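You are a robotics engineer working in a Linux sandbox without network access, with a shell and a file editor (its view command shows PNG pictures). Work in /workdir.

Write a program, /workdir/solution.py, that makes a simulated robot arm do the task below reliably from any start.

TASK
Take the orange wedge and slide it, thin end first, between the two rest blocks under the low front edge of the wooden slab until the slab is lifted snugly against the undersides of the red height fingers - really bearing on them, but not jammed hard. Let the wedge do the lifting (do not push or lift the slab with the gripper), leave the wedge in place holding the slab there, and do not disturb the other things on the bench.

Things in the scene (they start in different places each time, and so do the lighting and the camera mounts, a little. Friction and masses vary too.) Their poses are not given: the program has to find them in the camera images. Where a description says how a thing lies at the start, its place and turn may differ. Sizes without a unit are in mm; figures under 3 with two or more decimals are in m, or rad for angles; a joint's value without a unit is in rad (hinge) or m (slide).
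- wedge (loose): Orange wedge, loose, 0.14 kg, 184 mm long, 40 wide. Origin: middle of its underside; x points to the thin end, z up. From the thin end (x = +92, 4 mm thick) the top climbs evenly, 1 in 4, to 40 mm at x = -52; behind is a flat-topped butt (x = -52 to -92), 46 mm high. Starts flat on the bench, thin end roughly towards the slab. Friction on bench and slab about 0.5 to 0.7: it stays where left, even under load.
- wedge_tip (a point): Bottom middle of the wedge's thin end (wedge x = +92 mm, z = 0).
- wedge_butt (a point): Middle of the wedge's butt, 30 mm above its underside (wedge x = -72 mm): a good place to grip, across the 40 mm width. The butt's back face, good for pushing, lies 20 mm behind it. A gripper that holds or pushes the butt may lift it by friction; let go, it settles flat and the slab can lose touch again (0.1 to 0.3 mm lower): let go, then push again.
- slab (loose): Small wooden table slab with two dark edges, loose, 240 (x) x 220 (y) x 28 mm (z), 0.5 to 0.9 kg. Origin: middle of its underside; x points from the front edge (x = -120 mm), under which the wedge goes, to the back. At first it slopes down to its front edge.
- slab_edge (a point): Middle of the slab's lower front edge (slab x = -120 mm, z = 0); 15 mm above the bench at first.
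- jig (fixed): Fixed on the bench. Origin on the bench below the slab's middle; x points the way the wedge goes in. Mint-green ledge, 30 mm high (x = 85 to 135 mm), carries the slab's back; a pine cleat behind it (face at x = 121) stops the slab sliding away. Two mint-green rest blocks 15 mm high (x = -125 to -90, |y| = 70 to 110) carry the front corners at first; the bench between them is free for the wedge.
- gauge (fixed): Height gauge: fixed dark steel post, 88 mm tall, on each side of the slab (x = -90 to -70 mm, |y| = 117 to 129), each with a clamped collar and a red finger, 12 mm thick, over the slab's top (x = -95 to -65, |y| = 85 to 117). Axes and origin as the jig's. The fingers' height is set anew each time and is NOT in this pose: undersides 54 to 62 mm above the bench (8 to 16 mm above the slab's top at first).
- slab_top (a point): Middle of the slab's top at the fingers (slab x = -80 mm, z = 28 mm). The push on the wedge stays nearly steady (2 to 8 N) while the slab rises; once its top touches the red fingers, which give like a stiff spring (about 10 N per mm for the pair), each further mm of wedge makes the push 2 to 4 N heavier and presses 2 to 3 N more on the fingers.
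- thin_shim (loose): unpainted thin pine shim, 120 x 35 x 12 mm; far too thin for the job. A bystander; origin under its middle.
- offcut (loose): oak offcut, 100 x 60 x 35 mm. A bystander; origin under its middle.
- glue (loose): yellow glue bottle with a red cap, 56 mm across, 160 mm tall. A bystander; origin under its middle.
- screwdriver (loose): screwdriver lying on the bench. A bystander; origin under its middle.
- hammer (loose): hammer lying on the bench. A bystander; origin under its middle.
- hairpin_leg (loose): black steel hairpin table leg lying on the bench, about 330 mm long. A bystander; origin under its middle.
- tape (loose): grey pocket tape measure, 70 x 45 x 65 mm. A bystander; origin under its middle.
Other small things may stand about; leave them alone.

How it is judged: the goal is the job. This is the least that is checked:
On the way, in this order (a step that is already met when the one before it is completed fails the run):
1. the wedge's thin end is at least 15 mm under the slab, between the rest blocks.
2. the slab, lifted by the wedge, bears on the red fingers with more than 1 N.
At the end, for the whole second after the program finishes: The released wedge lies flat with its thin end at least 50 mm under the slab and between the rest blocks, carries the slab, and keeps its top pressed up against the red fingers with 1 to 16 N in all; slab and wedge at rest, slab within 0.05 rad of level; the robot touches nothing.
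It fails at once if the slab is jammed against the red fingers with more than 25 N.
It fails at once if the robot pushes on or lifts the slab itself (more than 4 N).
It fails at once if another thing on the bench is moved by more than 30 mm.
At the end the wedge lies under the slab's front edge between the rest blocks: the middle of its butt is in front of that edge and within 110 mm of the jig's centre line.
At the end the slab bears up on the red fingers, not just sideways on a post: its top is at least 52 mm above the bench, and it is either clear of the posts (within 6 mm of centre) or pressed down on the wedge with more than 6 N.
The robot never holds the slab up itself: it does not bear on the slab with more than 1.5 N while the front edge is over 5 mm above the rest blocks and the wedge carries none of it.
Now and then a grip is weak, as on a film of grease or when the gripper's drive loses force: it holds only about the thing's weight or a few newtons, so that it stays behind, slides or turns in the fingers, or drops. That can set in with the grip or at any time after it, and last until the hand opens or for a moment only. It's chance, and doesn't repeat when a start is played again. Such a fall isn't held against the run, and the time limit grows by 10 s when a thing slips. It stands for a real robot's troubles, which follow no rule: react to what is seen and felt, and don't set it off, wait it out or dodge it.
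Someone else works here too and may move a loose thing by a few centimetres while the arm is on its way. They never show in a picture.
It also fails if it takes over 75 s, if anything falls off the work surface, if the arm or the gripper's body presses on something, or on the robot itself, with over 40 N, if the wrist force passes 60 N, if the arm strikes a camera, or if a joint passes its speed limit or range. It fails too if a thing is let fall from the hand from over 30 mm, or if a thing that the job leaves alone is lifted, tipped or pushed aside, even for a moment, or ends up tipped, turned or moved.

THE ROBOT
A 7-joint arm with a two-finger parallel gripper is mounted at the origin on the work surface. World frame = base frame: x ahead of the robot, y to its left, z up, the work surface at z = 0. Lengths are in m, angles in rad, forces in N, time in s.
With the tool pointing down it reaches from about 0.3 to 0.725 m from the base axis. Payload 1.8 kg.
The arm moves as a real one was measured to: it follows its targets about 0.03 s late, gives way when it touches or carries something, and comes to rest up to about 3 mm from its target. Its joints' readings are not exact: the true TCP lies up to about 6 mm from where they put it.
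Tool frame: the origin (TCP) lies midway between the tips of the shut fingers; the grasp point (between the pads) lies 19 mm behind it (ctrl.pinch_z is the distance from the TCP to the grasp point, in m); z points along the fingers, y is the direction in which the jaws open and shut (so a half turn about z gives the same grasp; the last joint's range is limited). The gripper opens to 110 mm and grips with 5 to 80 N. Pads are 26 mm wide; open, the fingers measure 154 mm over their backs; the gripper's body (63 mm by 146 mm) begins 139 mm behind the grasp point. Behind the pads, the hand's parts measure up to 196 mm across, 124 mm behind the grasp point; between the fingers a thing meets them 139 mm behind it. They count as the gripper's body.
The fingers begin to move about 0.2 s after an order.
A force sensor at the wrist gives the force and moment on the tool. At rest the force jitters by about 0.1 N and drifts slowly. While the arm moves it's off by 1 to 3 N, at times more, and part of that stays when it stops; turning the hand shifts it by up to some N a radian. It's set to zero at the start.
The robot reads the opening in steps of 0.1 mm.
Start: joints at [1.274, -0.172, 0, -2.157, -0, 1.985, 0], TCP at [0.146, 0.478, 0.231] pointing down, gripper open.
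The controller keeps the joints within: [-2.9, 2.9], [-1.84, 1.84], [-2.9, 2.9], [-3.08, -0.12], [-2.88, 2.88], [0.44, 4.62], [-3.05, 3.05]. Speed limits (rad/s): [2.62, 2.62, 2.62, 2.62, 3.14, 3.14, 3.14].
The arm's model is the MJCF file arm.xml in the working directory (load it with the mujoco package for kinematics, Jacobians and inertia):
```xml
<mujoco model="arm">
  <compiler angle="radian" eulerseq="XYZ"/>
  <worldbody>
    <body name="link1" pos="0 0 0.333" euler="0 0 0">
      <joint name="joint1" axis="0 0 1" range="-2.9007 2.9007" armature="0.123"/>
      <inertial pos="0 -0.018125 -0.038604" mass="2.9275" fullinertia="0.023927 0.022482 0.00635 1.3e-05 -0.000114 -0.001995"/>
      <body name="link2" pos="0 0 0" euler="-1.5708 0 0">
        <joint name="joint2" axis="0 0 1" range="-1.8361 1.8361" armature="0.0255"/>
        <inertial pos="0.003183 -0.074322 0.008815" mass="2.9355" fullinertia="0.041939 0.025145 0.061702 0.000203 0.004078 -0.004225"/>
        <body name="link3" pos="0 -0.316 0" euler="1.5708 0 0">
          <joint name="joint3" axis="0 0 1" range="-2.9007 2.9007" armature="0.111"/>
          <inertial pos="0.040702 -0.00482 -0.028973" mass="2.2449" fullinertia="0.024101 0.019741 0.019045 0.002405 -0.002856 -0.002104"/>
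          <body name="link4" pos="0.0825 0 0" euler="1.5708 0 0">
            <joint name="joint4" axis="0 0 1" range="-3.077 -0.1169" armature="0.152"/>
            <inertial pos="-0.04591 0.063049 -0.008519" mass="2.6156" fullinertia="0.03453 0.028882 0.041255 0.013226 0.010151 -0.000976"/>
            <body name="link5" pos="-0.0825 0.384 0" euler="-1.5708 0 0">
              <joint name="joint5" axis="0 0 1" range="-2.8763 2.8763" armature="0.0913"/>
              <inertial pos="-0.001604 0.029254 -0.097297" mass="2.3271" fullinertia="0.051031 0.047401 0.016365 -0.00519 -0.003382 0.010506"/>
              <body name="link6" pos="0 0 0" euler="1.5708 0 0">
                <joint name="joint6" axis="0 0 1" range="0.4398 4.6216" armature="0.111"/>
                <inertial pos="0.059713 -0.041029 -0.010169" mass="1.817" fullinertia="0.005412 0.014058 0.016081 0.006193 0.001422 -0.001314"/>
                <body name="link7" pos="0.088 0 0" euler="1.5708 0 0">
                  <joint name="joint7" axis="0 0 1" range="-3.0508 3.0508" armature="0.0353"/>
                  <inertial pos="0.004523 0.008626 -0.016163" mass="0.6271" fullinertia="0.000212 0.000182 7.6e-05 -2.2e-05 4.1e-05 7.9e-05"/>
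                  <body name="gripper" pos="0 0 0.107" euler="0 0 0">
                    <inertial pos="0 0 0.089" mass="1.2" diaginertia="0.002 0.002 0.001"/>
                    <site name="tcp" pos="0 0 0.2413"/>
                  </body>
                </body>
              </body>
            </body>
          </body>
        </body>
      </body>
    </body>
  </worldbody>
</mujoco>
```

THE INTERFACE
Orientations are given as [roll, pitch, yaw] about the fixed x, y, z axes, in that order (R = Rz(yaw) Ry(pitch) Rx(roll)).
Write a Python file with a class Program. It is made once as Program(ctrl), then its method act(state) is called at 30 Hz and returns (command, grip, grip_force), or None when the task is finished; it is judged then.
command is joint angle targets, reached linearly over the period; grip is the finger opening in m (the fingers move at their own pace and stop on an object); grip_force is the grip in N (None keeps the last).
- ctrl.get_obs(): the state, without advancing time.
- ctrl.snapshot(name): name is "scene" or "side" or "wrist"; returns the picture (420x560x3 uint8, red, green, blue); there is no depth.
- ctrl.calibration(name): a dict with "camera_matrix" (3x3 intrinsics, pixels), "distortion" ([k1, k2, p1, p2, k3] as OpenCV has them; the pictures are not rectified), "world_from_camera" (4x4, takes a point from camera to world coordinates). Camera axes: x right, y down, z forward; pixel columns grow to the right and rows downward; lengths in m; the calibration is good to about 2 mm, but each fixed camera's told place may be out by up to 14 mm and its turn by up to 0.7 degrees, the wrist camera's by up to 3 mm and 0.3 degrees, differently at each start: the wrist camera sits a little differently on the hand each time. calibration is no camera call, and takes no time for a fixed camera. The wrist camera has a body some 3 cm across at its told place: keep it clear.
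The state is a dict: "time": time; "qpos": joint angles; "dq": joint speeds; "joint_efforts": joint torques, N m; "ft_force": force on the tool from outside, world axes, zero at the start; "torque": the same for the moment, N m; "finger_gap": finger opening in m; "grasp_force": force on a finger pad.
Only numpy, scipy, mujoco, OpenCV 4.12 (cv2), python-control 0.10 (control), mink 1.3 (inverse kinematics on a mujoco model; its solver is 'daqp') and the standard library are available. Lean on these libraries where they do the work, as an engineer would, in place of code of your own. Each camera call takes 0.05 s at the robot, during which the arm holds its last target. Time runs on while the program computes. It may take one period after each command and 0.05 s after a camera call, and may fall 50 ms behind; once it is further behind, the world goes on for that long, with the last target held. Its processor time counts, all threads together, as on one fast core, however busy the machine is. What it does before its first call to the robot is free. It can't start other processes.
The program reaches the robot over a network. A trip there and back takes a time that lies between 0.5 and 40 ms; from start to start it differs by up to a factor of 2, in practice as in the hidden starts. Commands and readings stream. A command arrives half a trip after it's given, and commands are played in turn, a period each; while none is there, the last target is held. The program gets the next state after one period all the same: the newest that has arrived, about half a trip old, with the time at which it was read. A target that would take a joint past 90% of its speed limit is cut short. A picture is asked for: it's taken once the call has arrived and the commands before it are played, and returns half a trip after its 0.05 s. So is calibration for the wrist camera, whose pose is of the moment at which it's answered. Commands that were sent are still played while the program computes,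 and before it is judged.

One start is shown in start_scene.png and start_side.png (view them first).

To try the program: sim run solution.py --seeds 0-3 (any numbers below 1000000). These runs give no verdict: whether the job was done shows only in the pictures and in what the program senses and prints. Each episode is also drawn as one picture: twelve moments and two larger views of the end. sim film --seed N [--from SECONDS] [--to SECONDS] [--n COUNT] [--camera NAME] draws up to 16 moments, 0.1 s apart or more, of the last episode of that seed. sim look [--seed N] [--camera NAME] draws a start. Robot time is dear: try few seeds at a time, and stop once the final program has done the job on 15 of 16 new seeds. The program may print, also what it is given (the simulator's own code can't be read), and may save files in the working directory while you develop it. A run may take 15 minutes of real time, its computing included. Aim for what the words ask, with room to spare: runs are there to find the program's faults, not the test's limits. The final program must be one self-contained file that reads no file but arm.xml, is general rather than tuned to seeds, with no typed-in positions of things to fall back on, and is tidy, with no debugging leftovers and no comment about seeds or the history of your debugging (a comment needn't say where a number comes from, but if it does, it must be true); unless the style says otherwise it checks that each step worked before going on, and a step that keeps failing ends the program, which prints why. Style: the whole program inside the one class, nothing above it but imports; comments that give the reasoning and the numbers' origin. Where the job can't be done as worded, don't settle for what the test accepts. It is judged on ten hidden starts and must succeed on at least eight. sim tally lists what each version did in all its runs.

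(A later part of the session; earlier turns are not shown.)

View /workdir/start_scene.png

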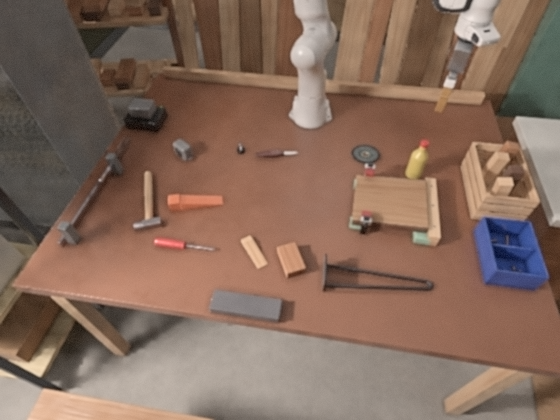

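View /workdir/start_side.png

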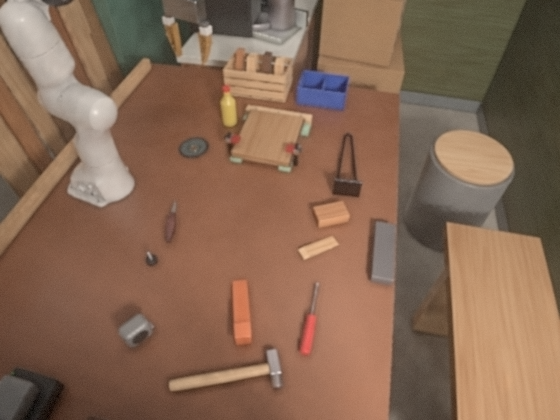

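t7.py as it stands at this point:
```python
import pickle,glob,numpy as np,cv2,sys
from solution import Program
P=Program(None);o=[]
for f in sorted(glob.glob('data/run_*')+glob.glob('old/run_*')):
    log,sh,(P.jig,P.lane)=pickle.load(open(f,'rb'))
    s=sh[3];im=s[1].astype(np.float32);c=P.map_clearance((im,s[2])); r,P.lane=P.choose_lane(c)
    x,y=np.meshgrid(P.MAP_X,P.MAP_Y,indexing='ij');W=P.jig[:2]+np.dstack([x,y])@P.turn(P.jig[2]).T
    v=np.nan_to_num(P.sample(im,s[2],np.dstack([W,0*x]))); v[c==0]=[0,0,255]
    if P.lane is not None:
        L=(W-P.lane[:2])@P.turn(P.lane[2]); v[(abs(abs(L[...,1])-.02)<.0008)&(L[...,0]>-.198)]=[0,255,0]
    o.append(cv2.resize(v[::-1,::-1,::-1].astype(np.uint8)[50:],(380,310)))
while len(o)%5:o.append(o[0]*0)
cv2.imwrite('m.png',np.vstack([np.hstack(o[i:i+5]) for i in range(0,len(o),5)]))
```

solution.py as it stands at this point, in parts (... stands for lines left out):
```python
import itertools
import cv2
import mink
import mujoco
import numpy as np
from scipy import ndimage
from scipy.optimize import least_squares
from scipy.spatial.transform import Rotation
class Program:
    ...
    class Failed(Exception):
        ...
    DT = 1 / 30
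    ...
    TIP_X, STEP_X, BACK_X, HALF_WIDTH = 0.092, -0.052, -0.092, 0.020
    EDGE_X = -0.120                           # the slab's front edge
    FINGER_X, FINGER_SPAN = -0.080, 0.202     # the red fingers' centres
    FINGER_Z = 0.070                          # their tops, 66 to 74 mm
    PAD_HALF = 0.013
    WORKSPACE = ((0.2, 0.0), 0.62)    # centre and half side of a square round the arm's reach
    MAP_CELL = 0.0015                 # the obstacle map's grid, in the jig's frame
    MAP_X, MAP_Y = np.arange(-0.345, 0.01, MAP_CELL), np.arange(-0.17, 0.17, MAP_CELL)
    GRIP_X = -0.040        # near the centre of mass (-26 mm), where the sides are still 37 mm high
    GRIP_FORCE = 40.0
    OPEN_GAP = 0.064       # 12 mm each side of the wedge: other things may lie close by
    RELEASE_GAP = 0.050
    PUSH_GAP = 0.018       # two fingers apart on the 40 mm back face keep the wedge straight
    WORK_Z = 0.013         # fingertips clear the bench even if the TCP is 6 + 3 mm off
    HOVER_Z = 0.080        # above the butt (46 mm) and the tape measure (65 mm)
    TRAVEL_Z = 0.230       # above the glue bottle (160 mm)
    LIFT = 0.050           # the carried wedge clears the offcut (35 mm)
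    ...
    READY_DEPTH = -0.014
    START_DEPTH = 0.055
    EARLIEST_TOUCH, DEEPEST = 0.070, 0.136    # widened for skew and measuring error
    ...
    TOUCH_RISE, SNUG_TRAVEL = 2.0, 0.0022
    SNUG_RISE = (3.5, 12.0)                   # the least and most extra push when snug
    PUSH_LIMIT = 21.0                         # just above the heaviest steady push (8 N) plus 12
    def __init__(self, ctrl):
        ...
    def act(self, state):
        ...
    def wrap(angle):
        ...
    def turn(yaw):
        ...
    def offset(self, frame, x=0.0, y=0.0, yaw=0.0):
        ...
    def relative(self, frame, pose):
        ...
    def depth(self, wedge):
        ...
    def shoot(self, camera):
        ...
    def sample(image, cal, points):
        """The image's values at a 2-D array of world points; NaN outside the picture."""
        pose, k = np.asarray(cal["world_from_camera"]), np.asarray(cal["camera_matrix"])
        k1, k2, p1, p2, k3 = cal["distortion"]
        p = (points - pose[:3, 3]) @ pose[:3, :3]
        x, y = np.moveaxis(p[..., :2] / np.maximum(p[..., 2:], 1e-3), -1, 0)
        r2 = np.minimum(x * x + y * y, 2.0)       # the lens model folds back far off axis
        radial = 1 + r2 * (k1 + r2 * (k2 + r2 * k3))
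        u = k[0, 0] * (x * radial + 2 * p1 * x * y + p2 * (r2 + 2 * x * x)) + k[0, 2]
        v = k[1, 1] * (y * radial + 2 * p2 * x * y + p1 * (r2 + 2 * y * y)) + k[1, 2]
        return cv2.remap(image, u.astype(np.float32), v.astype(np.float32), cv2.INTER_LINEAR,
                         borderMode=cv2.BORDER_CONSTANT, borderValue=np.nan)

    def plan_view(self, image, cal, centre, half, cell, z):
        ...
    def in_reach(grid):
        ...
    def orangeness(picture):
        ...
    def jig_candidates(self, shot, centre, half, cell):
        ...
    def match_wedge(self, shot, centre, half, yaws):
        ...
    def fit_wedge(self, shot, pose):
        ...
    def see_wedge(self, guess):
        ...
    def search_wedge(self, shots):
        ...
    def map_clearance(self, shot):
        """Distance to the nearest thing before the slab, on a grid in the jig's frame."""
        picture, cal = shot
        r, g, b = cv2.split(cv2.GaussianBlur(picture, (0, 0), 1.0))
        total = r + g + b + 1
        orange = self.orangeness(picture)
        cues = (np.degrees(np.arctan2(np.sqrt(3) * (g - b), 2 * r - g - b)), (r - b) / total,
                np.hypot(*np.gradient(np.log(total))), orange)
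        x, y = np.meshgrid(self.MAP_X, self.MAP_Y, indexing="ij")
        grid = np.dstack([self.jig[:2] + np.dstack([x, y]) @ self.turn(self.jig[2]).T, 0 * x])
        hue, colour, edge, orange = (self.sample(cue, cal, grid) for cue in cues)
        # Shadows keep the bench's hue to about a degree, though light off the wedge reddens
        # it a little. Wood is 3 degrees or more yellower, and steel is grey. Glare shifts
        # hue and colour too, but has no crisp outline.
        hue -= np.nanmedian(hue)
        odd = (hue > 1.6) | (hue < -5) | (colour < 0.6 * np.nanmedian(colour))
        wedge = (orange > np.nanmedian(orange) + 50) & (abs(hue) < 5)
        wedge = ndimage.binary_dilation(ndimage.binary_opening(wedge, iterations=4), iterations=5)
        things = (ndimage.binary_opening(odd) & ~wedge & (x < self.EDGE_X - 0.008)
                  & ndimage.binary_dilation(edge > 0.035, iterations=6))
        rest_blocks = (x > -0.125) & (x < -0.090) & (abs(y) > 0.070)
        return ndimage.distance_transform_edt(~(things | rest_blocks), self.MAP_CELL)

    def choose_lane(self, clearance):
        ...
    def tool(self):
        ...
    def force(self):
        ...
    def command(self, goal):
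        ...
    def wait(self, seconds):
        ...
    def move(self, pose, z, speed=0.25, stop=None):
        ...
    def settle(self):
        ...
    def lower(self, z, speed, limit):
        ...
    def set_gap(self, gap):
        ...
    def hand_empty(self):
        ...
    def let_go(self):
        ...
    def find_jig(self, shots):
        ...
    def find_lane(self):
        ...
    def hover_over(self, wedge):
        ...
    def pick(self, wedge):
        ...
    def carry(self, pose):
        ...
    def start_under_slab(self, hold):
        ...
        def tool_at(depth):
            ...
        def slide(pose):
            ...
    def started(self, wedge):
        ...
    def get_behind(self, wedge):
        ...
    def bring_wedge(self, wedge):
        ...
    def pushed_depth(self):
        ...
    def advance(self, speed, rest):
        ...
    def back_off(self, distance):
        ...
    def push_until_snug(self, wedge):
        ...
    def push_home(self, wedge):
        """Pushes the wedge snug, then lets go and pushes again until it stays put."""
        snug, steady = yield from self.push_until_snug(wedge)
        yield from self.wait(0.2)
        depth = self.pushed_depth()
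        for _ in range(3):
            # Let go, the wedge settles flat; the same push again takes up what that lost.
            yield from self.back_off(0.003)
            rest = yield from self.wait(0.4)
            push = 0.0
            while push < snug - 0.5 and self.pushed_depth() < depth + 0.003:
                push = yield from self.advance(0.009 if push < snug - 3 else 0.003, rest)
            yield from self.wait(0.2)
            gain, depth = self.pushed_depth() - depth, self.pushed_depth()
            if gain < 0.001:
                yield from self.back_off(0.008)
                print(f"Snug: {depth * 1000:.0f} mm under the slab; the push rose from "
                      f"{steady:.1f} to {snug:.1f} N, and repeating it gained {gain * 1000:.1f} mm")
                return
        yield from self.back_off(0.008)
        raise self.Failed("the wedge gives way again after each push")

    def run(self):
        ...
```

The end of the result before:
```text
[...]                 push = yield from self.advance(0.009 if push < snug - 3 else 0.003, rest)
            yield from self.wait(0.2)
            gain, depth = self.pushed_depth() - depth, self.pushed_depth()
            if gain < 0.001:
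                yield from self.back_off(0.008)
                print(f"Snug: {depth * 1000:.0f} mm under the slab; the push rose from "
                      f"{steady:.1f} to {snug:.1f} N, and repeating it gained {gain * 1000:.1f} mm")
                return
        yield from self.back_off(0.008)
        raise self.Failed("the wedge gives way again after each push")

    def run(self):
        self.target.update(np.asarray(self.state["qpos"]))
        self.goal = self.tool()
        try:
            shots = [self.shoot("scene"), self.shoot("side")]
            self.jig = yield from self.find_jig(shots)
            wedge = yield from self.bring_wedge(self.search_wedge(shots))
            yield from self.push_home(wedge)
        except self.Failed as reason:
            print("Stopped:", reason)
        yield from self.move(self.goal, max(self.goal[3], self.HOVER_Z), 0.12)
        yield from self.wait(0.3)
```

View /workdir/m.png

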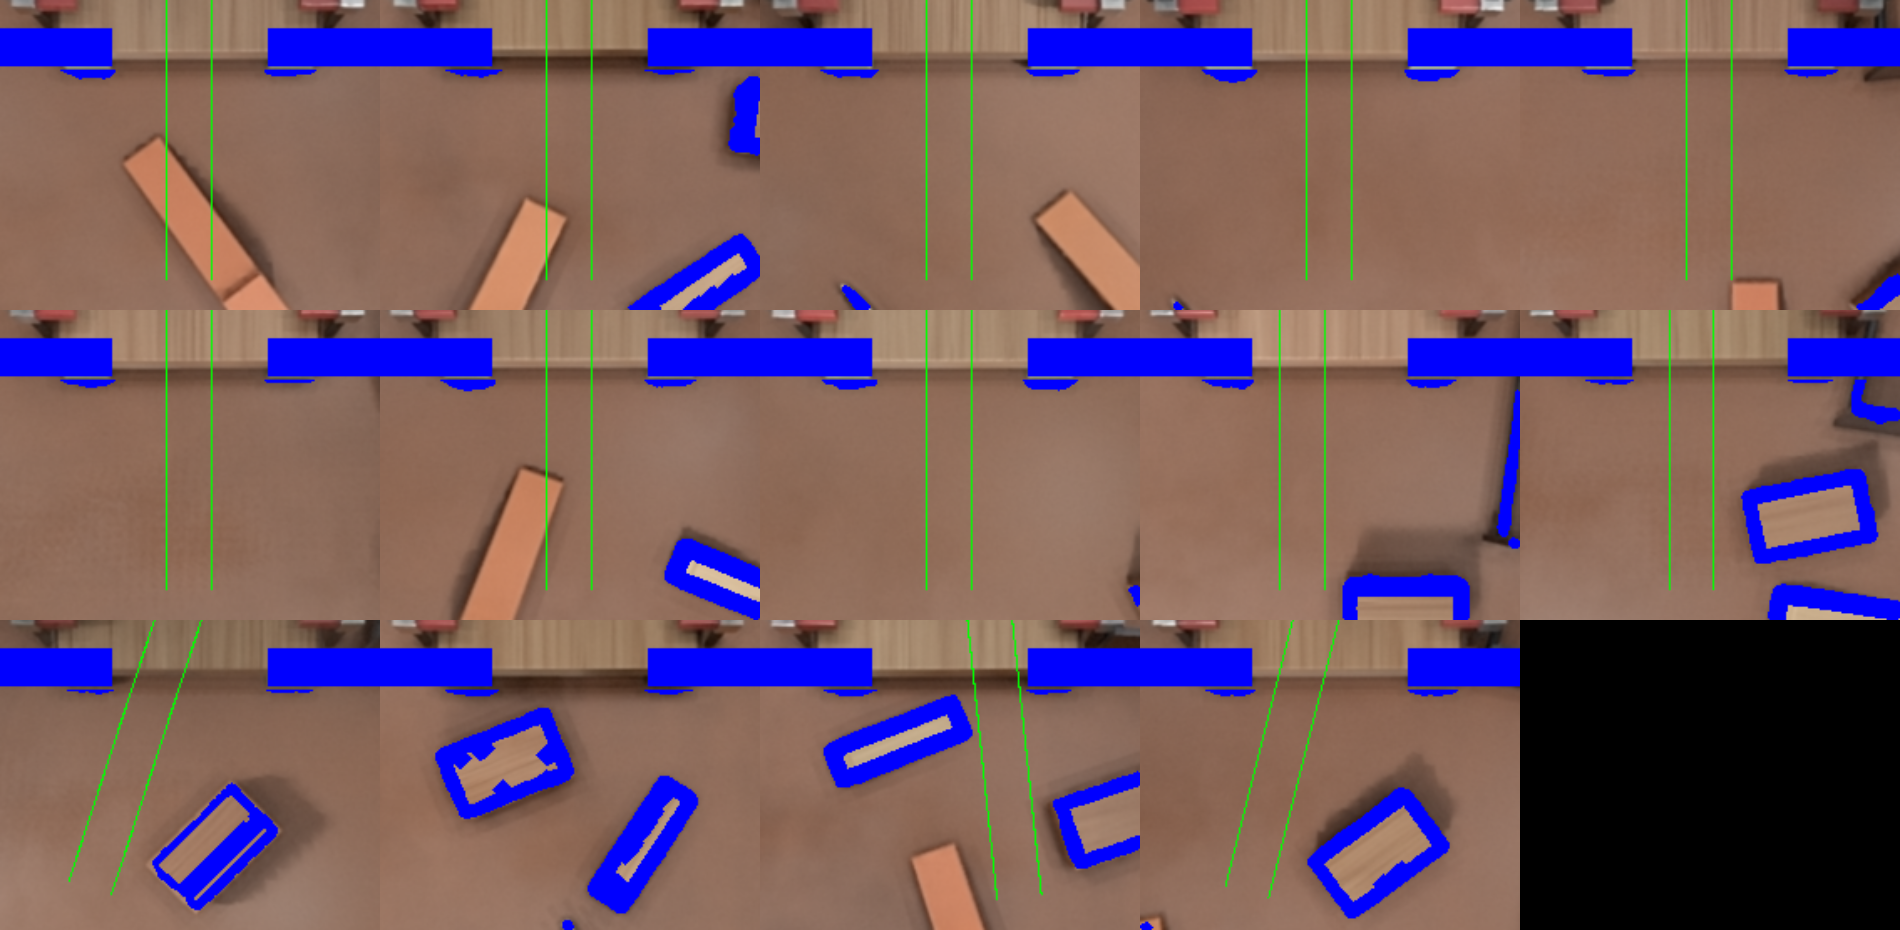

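```bash
cd /workdir; python - <<'E'
import pickle,glob,numpy as np,cv2
from scipy import ndimage
from solution import Program
for f in sorted(glob.glob('data/run_*')+glob.glob('old/run_*')):
    log,sh,_=pickle.load(open(f,'rb')); o=Program.orangeness(sh[3][1].astype(np.float32))[:225,130:430]; o=o-np.median(o)
    print(f, round(float(ndimage.grey_erosion(o,size=9).max())))
E
python - <<'E'
s=open('/workdir/solution.py').read()
s=s.replace("np.nanmedian(orange) + 50)","np.nanmedian(orange) + 70)")
s=s.replace('''        pose, k = np.asarray''','''        # Written out because cv2.projectPoints also builds a Jacobian for every point.
        pose, k = np.asarray''')
open('/workdir/solution.py','w').write(s)
E
sim run solution.py --seeds 100-107
```

```text
data/run_529_183.pkl 96
data/run_571_198.pkl 92
old/run_457_233.pkl 76
old/run_461_266.pkl 8
old/run_520_341.pkl 97
old/run_522_206.pkl 10
old/run_536_214.pkl 86
old/run_539_328.pkl 12
old/run_573_324.pkl 8
old/run_634_245.pkl 13
old/run_642_287.pkl 22
old/run_665_168.pkl 25
old/run_667_178.pkl 100
old/run_672_265.pkl 85
seed 100: ran (35.81 s, 0.17 s of it while the program computed)
  peaks (forces smoothed over 0.04 s; joint_speed as a share of its limit): {'wrist_N': 8.73, 'joint_speed': 0.52}
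  printed:
    Snug: 122 mm under the slab; the push rose from 3.2 to 8.6 N, and repeating it gained -0.0 mm
seed 101: ran (35.24 s, 0.28 s of it while the program computed)
  peaks (forces smoothed over 0.04 s; joint_speed as a share of its limit): {'wrist_N': 7.71, 'joint_speed': 0.45}
  printed:
    Snug: 115 mm under the slab; the push rose from 2.6 to 7.6 N, and repeating it gained -0.0 mm
seed 102: ran (36.68 s, 0.19 s of it while the program computed)
  peaks (forces smoothed over 0.04 s; joint_speed as a share of its limit): {'wrist_N': 9.02, 'joint_speed': 0.58}; upsets: ['wedge was moved 26 mm at 5.0 s']
  printed:
    Snug: 127 mm under the slab; the push rose from 3.7 to 9.1 N, and repeating it gained -0.0 mm
seed 103: ran (36.55 s, 0.17 s of it while the program computed)
  peaks (forces smoothed over 0.04 s; joint_speed as a share of its limit): {'wrist_N': 8.78, 'joint_speed': 0.33}; upsets: ['wedge was moved 18 mm at 4.9 s']
  printed:
    Snug: 111 mm under the slab; the push rose from 2.6 to 8.4 N, and repeating it gained -0.0 mm
seed 104: ran (34.55 s)
  peaks (forces smoothed over 0.04 s; joint_speed as a share of its limit): {'wrist_N': 8.35, 'joint_speed': 0.39}
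  printed:
    Snug: 117 mm under the slab; the push rose from 3.0 to 8.0 N, and repeating it gained -0.0 mm
seed 105: ran (37.13 s, 0.17 s of it while the program computed)
  peaks (forces smoothed over 0.04 s; joint_speed as a share of its limit): {'wrist_N': 7.62, 'joint_speed': 0.58}; upsets: ['wedge was moved 29 mm at 5.0 s']
  printed:
    Snug: 113 mm under the slab; the push rose from 2.5 to 7.6 N, and repeating it gained -0.0 mm
seed 106: ran (36.5 s, 0.1 s of it while the program computed)
  peaks (forces smoothed over 0.04 s; joint_speed as a share of its limit): {'wrist_N': 10.45, 'joint_speed': 0.41}
  printed:
    Snug: 117 mm under the slab; the push rose from 4.4 to 9.8 N, and repeating it gained 0.0 mm
seed 107: ran (34.58 s, 0.32 s of it while the program computed)
  peaks (forces smoothed over 0.04 s; joint_speed as a share of its limit): {'wrist_N': 6.93, 'joint_speed': 0.64}
  printed:
    Snug: 96 mm under the slab; the push rose from 2.6 to 6.9 N, and repeating it gained -0.0 mm
seed 100 drawn, picture: /workdir/pics/film_27_100.png
seed 101 drawn, picture: /workdir/pics/film_27_101.png
seed 102 drawn, picture: /workdir/pics/film_27_102.png
seed 103 drawn, picture: /workdir/pics/film_27_103.png
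seed 104 drawn, picture: /workdir/pics/film_27_104.png
seed 105 drawn, picture: /workdir/pics/film_27_105.png
seed 106 drawn, picture: /workdir/pics/film_27_106.png
seed 107 drawn, picture: /workdir/pics/film_27_107.png
8 run
```

```bash
cd /workdir; sed -i 's/np.nanmedian(orange) + 70)/np.nanmedian(orange) + 50)/; s/gain, depth = self.pushed_depth() - depth, self.pushed_depth()/gain, depth = abs(self.pushed_depth() - depth), self.pushed_depth()/' solution.py
cat > ends.py <<'E'
import sys,cv2,numpy as np
a=[cv2.resize(cv2.imread(f)[675:],(960,360)) for f in sys.argv[1:]]
cv2.imwrite('m.png',np.vstack([np.hstack(a[i:i+2]) for i in range(0,len(a),2)]))
E
python ends.py pics/film_27_*.png; sed -n 281,322p solution.py
```

View /workdir/m.png

```text
        things = (ndimage.binary_opening(odd) & ~wedge & (x < self.EDGE_X - 0.008)
                  & ndimage.binary_dilation(edge > 0.035, iterations=6))
        rest_blocks = (x > -0.125) & (x < -0.090) & (abs(y) > 0.070)
        return ndimage.distance_transform_edt(~(things | rest_blocks), self.MAP_CELL)

    def choose_lane(self, clearance):
        """The straight way in with room enough that is nearest the jig's centre line.

        Returns (room, lane); a lane is a frame on the slab's edge with x along the way in.
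        """
        # What sweeps the bench: the wedge from set-down to deepest, and the fingers beside it.
        swept = np.array([(x, y * (0.030 if -0.160 < x < -0.060 else self.HALF_WIDTH))
                          for x in np.arange(-0.198, 0.126, 0.004) for y in np.linspace(-1, 1, 11)])
        best = (-np.inf, None, None)
        for aside, skew in itertools.product(np.arange(-24, 25) * 0.002,
                                             np.radians(np.arange(-20, 21, 2))):
            if abs(aside + 0.125 * np.sin(skew)) > 0.048:     # the tip stays between the blocks
                continue
            cells = (swept @ self.turn(skew).T + [self.EDGE_X - self.MAP_X[0],
                                                  aside - self.MAP_Y[0]]) / self.MAP_CELL
            room = ndimage.map_coordinates(clearance, cells.T, order=1, mode="nearest").min()
            # Room beyond 15 mm gains nothing; 1 mm of it is worth 15 mm aside or 3 degrees.
            score = min(room, 0.015) - abs(aside) / 15 - 0.02 * abs(skew)
            if room > 0.003 and score > best[0]:
                best = (score, room, self.offset(self.jig, self.EDGE_X, aside, skew))
        return best[1:]

    # ----------------------------------------------------------------- motion

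    def tool(self):
        """The measured TCP as (x, y, yaw, z)."""
        self.measured.update(np.asarray(self.state["qpos"]))
        pose = self.measured.get_transform_frame_to_world("tcp", "site")
        (x, y, z), rotation = pose.translation(), pose.rotation().as_matrix()
        return np.array([x, y, np.arctan2(rotation[1, 0], rotation[0, 0]), z])

    def force(self):
        return np.array(self.state["ft_force"])

    def command(self, goal):
        """Joint targets for the tool pointing down at (x, y, yaw, z)."""
        self.goal = np.array(goal)
```

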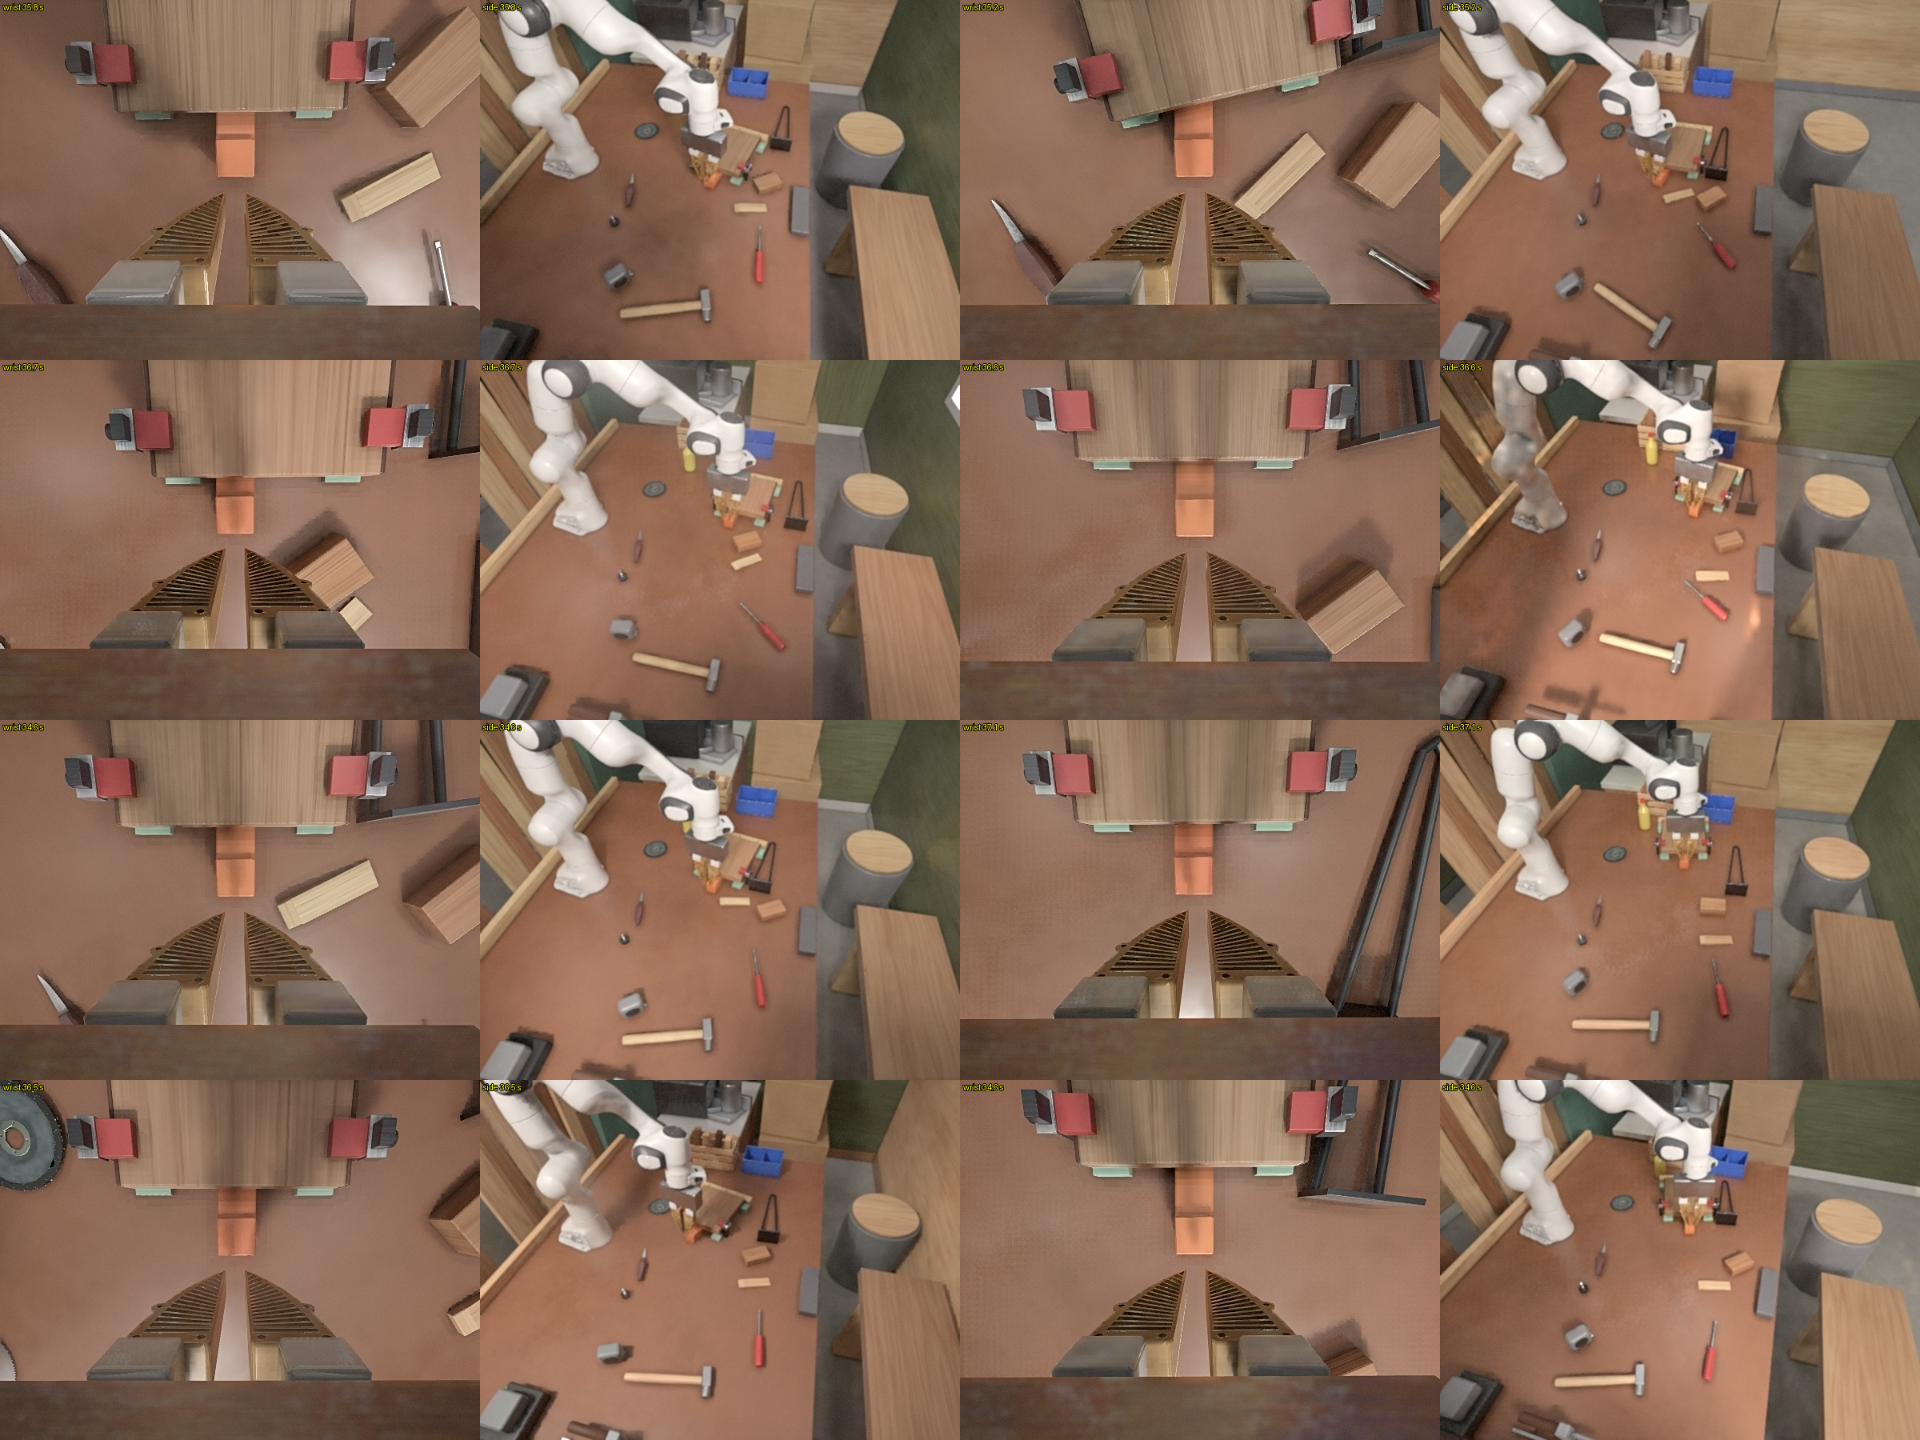

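```bash
cd /workdir; sed -i 's/repeating it gained {gain/repeating it moved the wedge {gain/; s/\* 1000:.1f} mm")$/* 1000:.1f} mm")/' solution.py; python - <<'E'
s=open('solution.py').read()
a=s.index('                print(f"Snug'); b=s.index("                return\n",a)
s=s[:a]+'''                print(f"Snug at {depth * 1000:.0f} mm: the push rose from {steady:.1f} to "
                      f"{snug:.1f} N, and repeating it moved the wedge {gain * 1000:.1f} mm")
'''+s[b:]
open('solution.py','w').write(s)
E
sim run solution.py --seeds 200-207 | grep -v -e drawn -e printed:
```

```text
seed 200: ran (32.52 s, 0.18 s of it while the program computed)
  peaks (forces smoothed over 0.04 s; joint_speed as a share of its limit): {'wrist_N': 8.47, 'joint_speed': 0.36}
    Snug at 91 mm: the push rose from 3.1 to 8.0 N, and repeating it moved the wedge 0.0 mm
seed 201: ran (32.14 s, 0.12 s of it while the program computed)
  peaks (forces smoothed over 0.04 s; joint_speed as a share of its limit): {'wrist_N': 7.21, 'joint_speed': 0.41}
    Snug at 92 mm: the push rose from 3.0 to 7.2 N, and repeating it moved the wedge 0.0 mm
seed 202: ran (31.65 s, 0.16 s of it while the program computed)
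  peaks (forces smoothed over 0.04 s; joint_speed as a share of its limit): {'wrist_N': 6.17, 'joint_speed': 0.42}
    Snug at 101 mm: the push rose from 1.9 to 6.1 N, and repeating it moved the wedge 0.0 mm
seed 203: ran (34.79 s, 0.12 s of it while the program computed)
  peaks (forces smoothed over 0.04 s; joint_speed as a share of its limit): {'wrist_N': 7.23, 'joint_speed': 0.5}; upsets: ['wedge was moved 23 mm at 5.2 s']
    Snug at 99 mm: the push rose from 2.8 to 7.1 N, and repeating it moved the wedge 0.0 mm
seed 204: ran (38.53 s, 0.17 s of it while the program computed)
  peaks (forces smoothed over 0.04 s; joint_speed as a share of its limit): {'wrist_N': 10.86, 'joint_speed': 0.41}
    Snug at 128 mm: the push rose from 5.0 to 10.5 N, and repeating it moved the wedge 0.0 mm
seed 205: ran (36.57 s, 0.13 s of it while the program computed)
  peaks (forces smoothed over 0.04 s; joint_speed as a share of its limit): {'wrist_N': 9.69, 'joint_speed': 0.4}; upsets: ['wedge was moved 21 mm at 5.3 s']
    Snug at 119 mm: the push rose from 4.1 to 9.4 N, and repeating it moved the wedge 0.0 mm
seed 206: ran (35.65 s, 0.17 s of it while the program computed)
  peaks (forces smoothed over 0.04 s; joint_speed as a share of its limit): {'wrist_N': 8.4, 'joint_speed': 0.49}; upsets: ['wedge was moved 22 mm at 5.2 s']
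    Snug at 112 mm: the push rose from 2.8 to 7.8 N, and repeating it moved the wedge 0.0 mm
seed 207: ran (38.02 s, 0.17 s of it while the program computed)
  peaks (forces smoothed over 0.04 s; joint_speed as a share of its limit): {'wrist_N': 9.15, 'joint_speed': 0.46}; upsets: ['wedge was moved 16 mm at 5.1 s']
    Snug at 113 mm: the push rose from 3.4 to 9.2 N, and repeating it moved the wedge 0.0 mm
8 run
```

```bash
cd /workdir; sim run solution.py --seeds 208-215 | grep -v -e drawn -e printed:; python - <<'E'
import glob,cv2,numpy as np
a=[]
for s in range(200,216):
    im=cv2.imread(glob.glob(f'pics/film_*_{s}.png')[0]); 
    a.append(np.vstack([cv2.resize(im[675:,:600],(500,375)),cv2.resize(np.hstack([im[:225,:300],im[450:675,900:]]),(500,188))]))
cv2.imwrite('m.png',np.vstack([np.hstack(a[i:i+4]) for i in range(0,16,4)]))
E
sim tally
```

View /workdir/m.png

```text
seed 208: ran (46.35 s, 0.17 s of it while the program computed)
  peaks (forces smoothed over 0.04 s; joint_speed as a share of its limit): {'wrist_N': 8.69, 'joint_speed': 0.44}
    the wedge slipped out of the fingers
    the wedge slipped out of the fingers
    Snug at 111 mm: the push rose from 3.3 to 8.7 N, and repeating it moved the wedge 0.0 mm
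seed 209: ran (32.47 s, 0.06 s of it while the program computed)
  peaks (forces smoothed over 0.04 s; joint_speed as a share of its limit): {'wrist_N': 9.61, 'joint_speed': 0.5}
    Snug at 93 mm: the push rose from 4.2 to 9.1 N, and repeating it moved the wedge 0.0 mm
seed 210: ran (33.42 s, 0.14 s of it while the program computed)
  peaks (forces smoothed over 0.04 s; joint_speed as a share of its limit): {'wrist_N': 7.02, 'joint_speed': 0.68}; upsets: ['wedge was moved 23 mm at 4.8 s']
    Snug at 95 mm: the push rose from 2.5 to 7.2 N, and repeating it moved the wedge 0.0 mm
seed 211: ran (44.58 s, 0.23 s of it while the program computed)
  peaks (forces smoothed over 0.04 s; joint_speed as a share of its limit): {'wrist_N': 7.63, 'joint_speed': 0.43}; upsets: ['wedge was moved 22 mm at 5.1 s']
    the wedge slipped out of the fingers
    the wedge slipped out of the fingers
    Snug at 94 mm: the push rose from 3.4 to 7.5 N, and repeating it moved the wedge 0.0 mm
seed 212: ran (34.44 s, 0.06 s of it while the program computed)
  peaks (forces smoothed over 0.04 s; joint_speed as a share of its limit): {'wrist_N': 6.96, 'joint_speed': 0.65}
    Snug at 95 mm: the push rose from 2.8 to 7.0 N, and repeating it moved the wedge 0.0 mm
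seed 213: ran (35.18 s, 0.27 s of it while the program computed)
  peaks (forces smoothed over 0.04 s; joint_speed as a share of its limit): {'wrist_N': 6.65, 'joint_speed': 0.39}
    Snug at 101 mm: the push rose from 2.6 to 6.7 N, and repeating it moved the wedge 0.0 mm
seed 214: ran (39.97 s, 0.17 s of it while the program computed)
  peaks (forces smoothed over 0.04 s; joint_speed as a share of its limit): {'wrist_N': 8.96, 'joint_speed': 0.62}; upsets: ['wedge was moved 24 mm at 3.8 s']
    the wedge slipped out of the fingers
    Snug at 109 mm: the push rose from 2.8 to 8.7 N, and repeating it moved the wedge 0.0 mm
seed 215: ran (32.23 s, 0.07 s of it while the program computed)
  peaks (forces smoothed over 0.04 s; joint_speed as a share of its limit): {'wrist_N': 8.59, 'joint_speed': 0.52}; upsets: ['wedge was moved 25 mm at 3.9 s']
    Snug at 94 mm: the push rose from 3.6 to 8.3 N, and repeating it moved the wedge 0.0 mm
8 run
version 1, explore.py: 3 runs, on seeds 0-2; peak wrist force 2 N, highest fall 0 mm, largest shift of a thing to be left alone 0 mm
version 2, dev.py: 2 runs, on seeds 0-1; peak wrist force 11 N, highest fall 0 mm, largest shift of a thing to be left alone 1 mm
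version 3, dev.py: 7 runs, on seeds 1-7; peak wrist force 34 N, highest fall 0 mm, largest shift of a thing to be left alone 0 mm
version 4, dev.py: 5 runs, on seeds 0,13,26,44,55; peak wrist force 10 N, highest fall 0 mm, largest shift of a thing to be left alone 0 mm
version 5, dev_drop.py: 2 runs, on seeds 8,10; peak wrist force 16 N, highest fall 35 mm, largest shift of a thing to be left alone 0 mm
version 6, solution.py: 8 runs, on seeds 100-107; peak wrist force 10 N, highest fall 0 mm, largest shift of a thing to be left alone 0 mm
version 7, solution.py as it stands: 16 runs, on seeds 200-215; peak wrist force 11 N, highest fall 0 mm, largest shift of a thing to be left alone 0 mm
```

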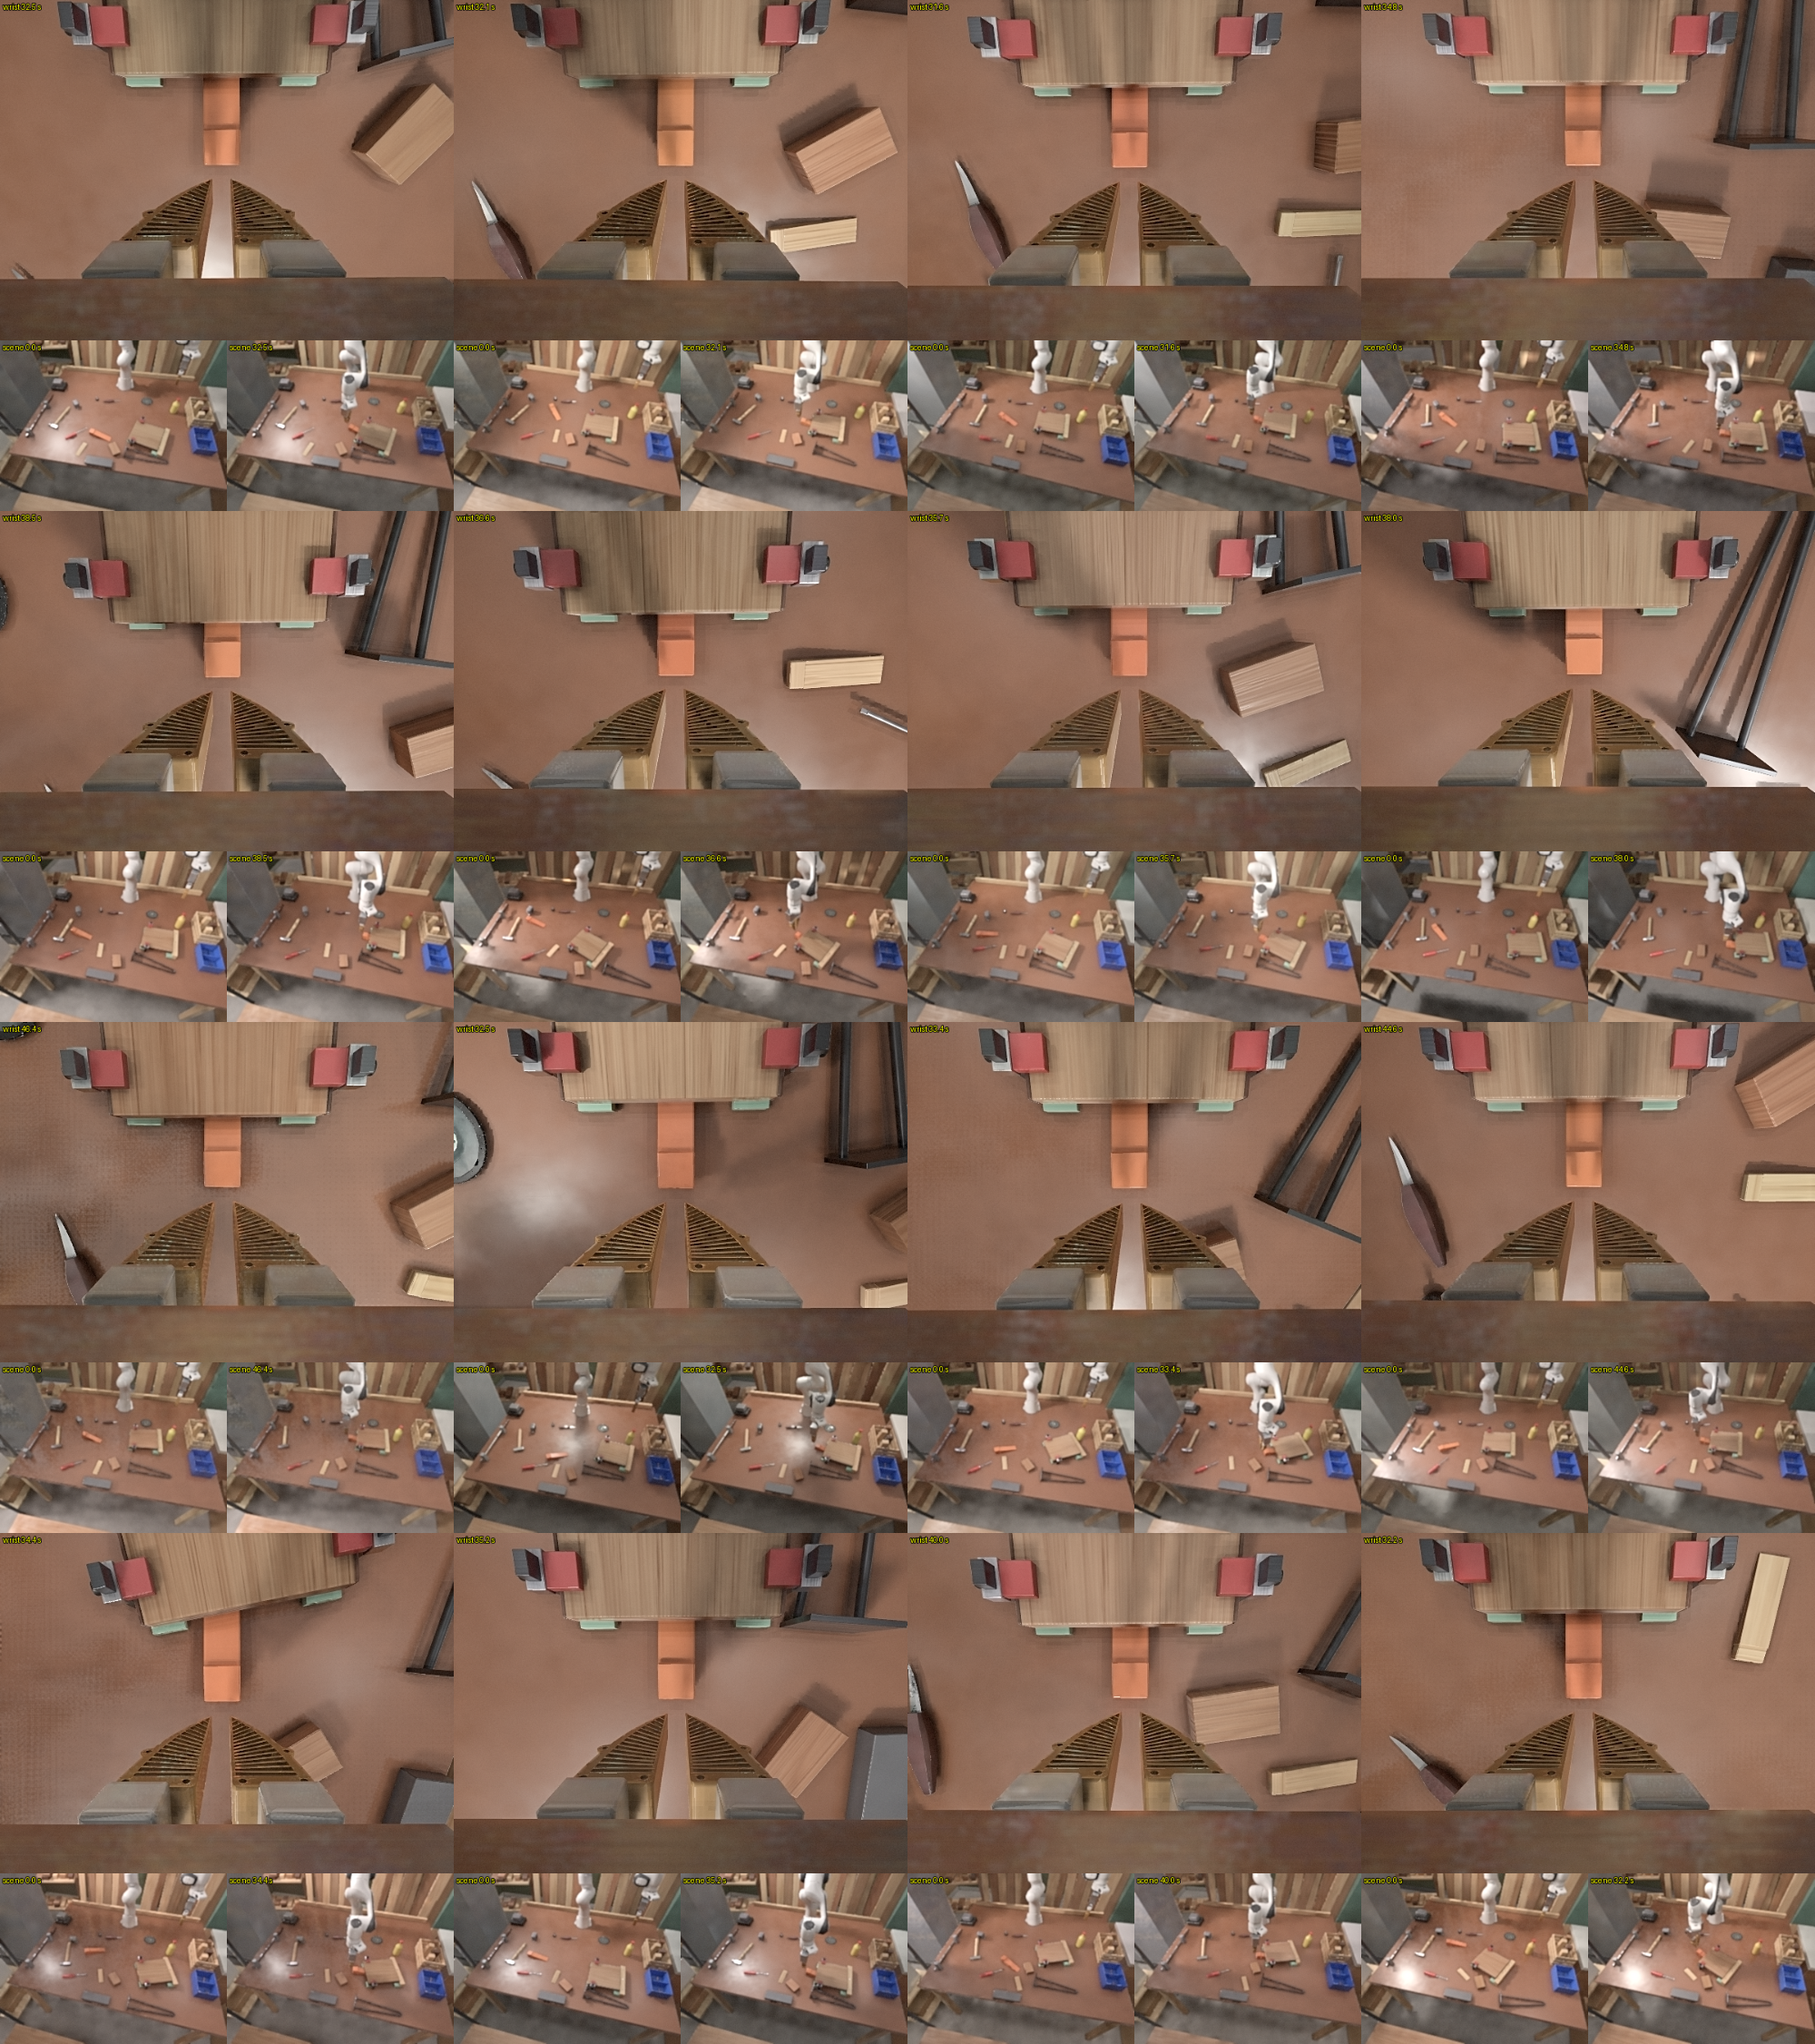

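```bash
cd /workdir; sim film --seed 208 --from 9.5 --to 17.5 --n 16 --camera wrist; sim film --seed 211 --from 9.5 --to 18 --n 16 --camera wrist; ls -t pics | head -2
```

```text
picture: /workdir/pics/part_0_208.png
picture: /workdir/pics/part_1_211.png
part_1_211.png
part_0_208.png
```

View /workdir/pics/part_0_208.png

View /workdir/pics/part_1_211.png

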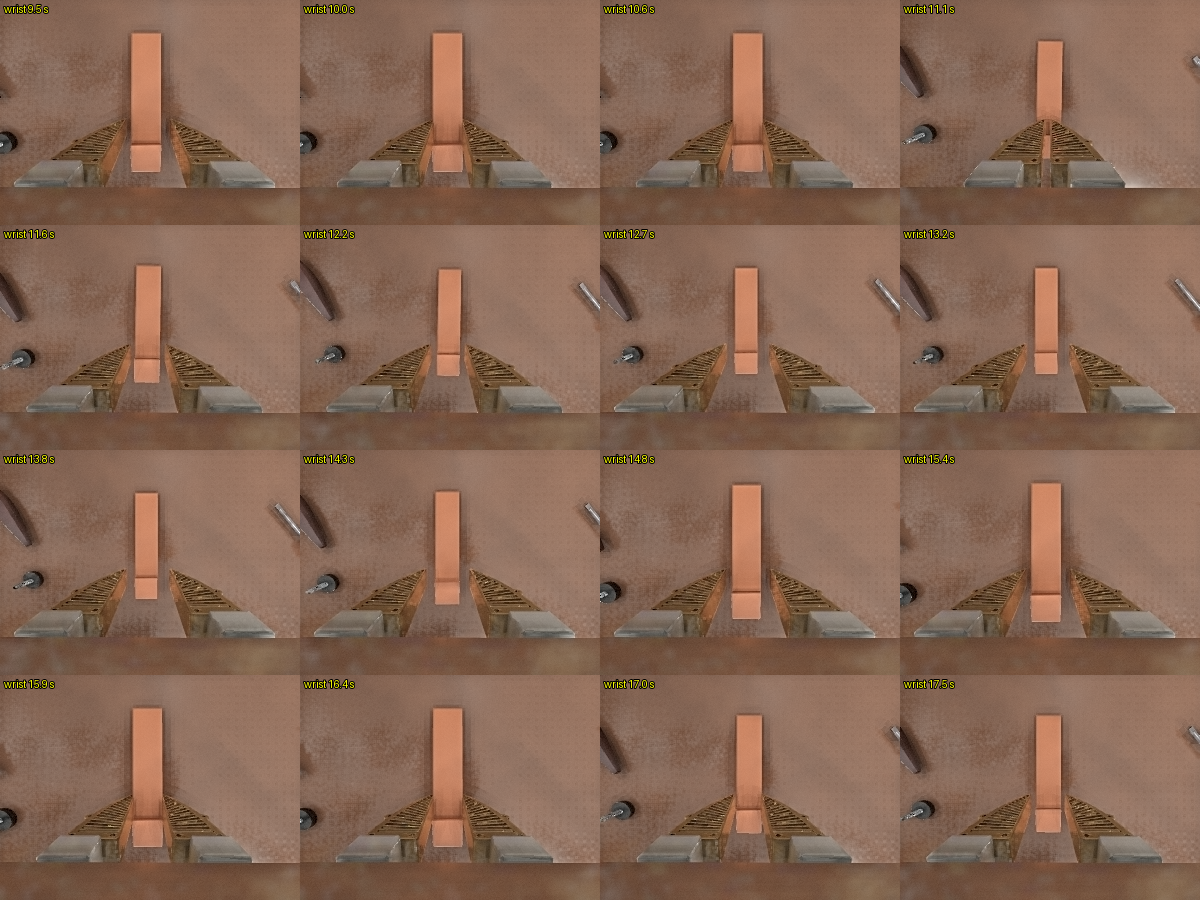

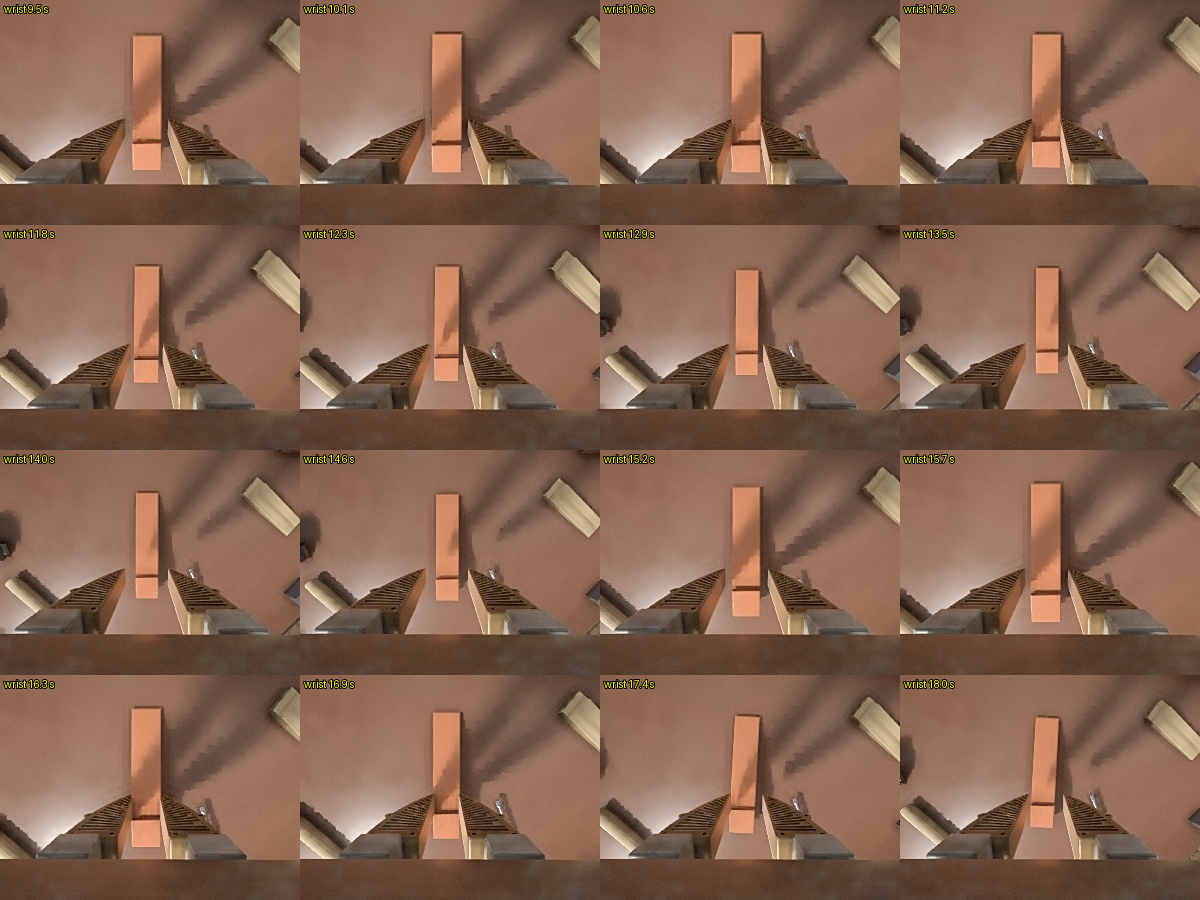

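```bash
cd /workdir; mkdir -p scratch; mv dev*.py explore.py t[0-9].py plot.py show.py ends.py m.png p.png data old looks scratch/; rm -rf __pycache__; ls; sim tally | tail -1
```

```text
arm.xml
pics
scratch
solution.py
start_scene.png
start_side.png
version 7, solution.py as it stands: 16 runs, on seeds 200-215; peak wrist force 11 N, highest fall 0 mm, largest shift of a thing to be left alone 0 mm
```

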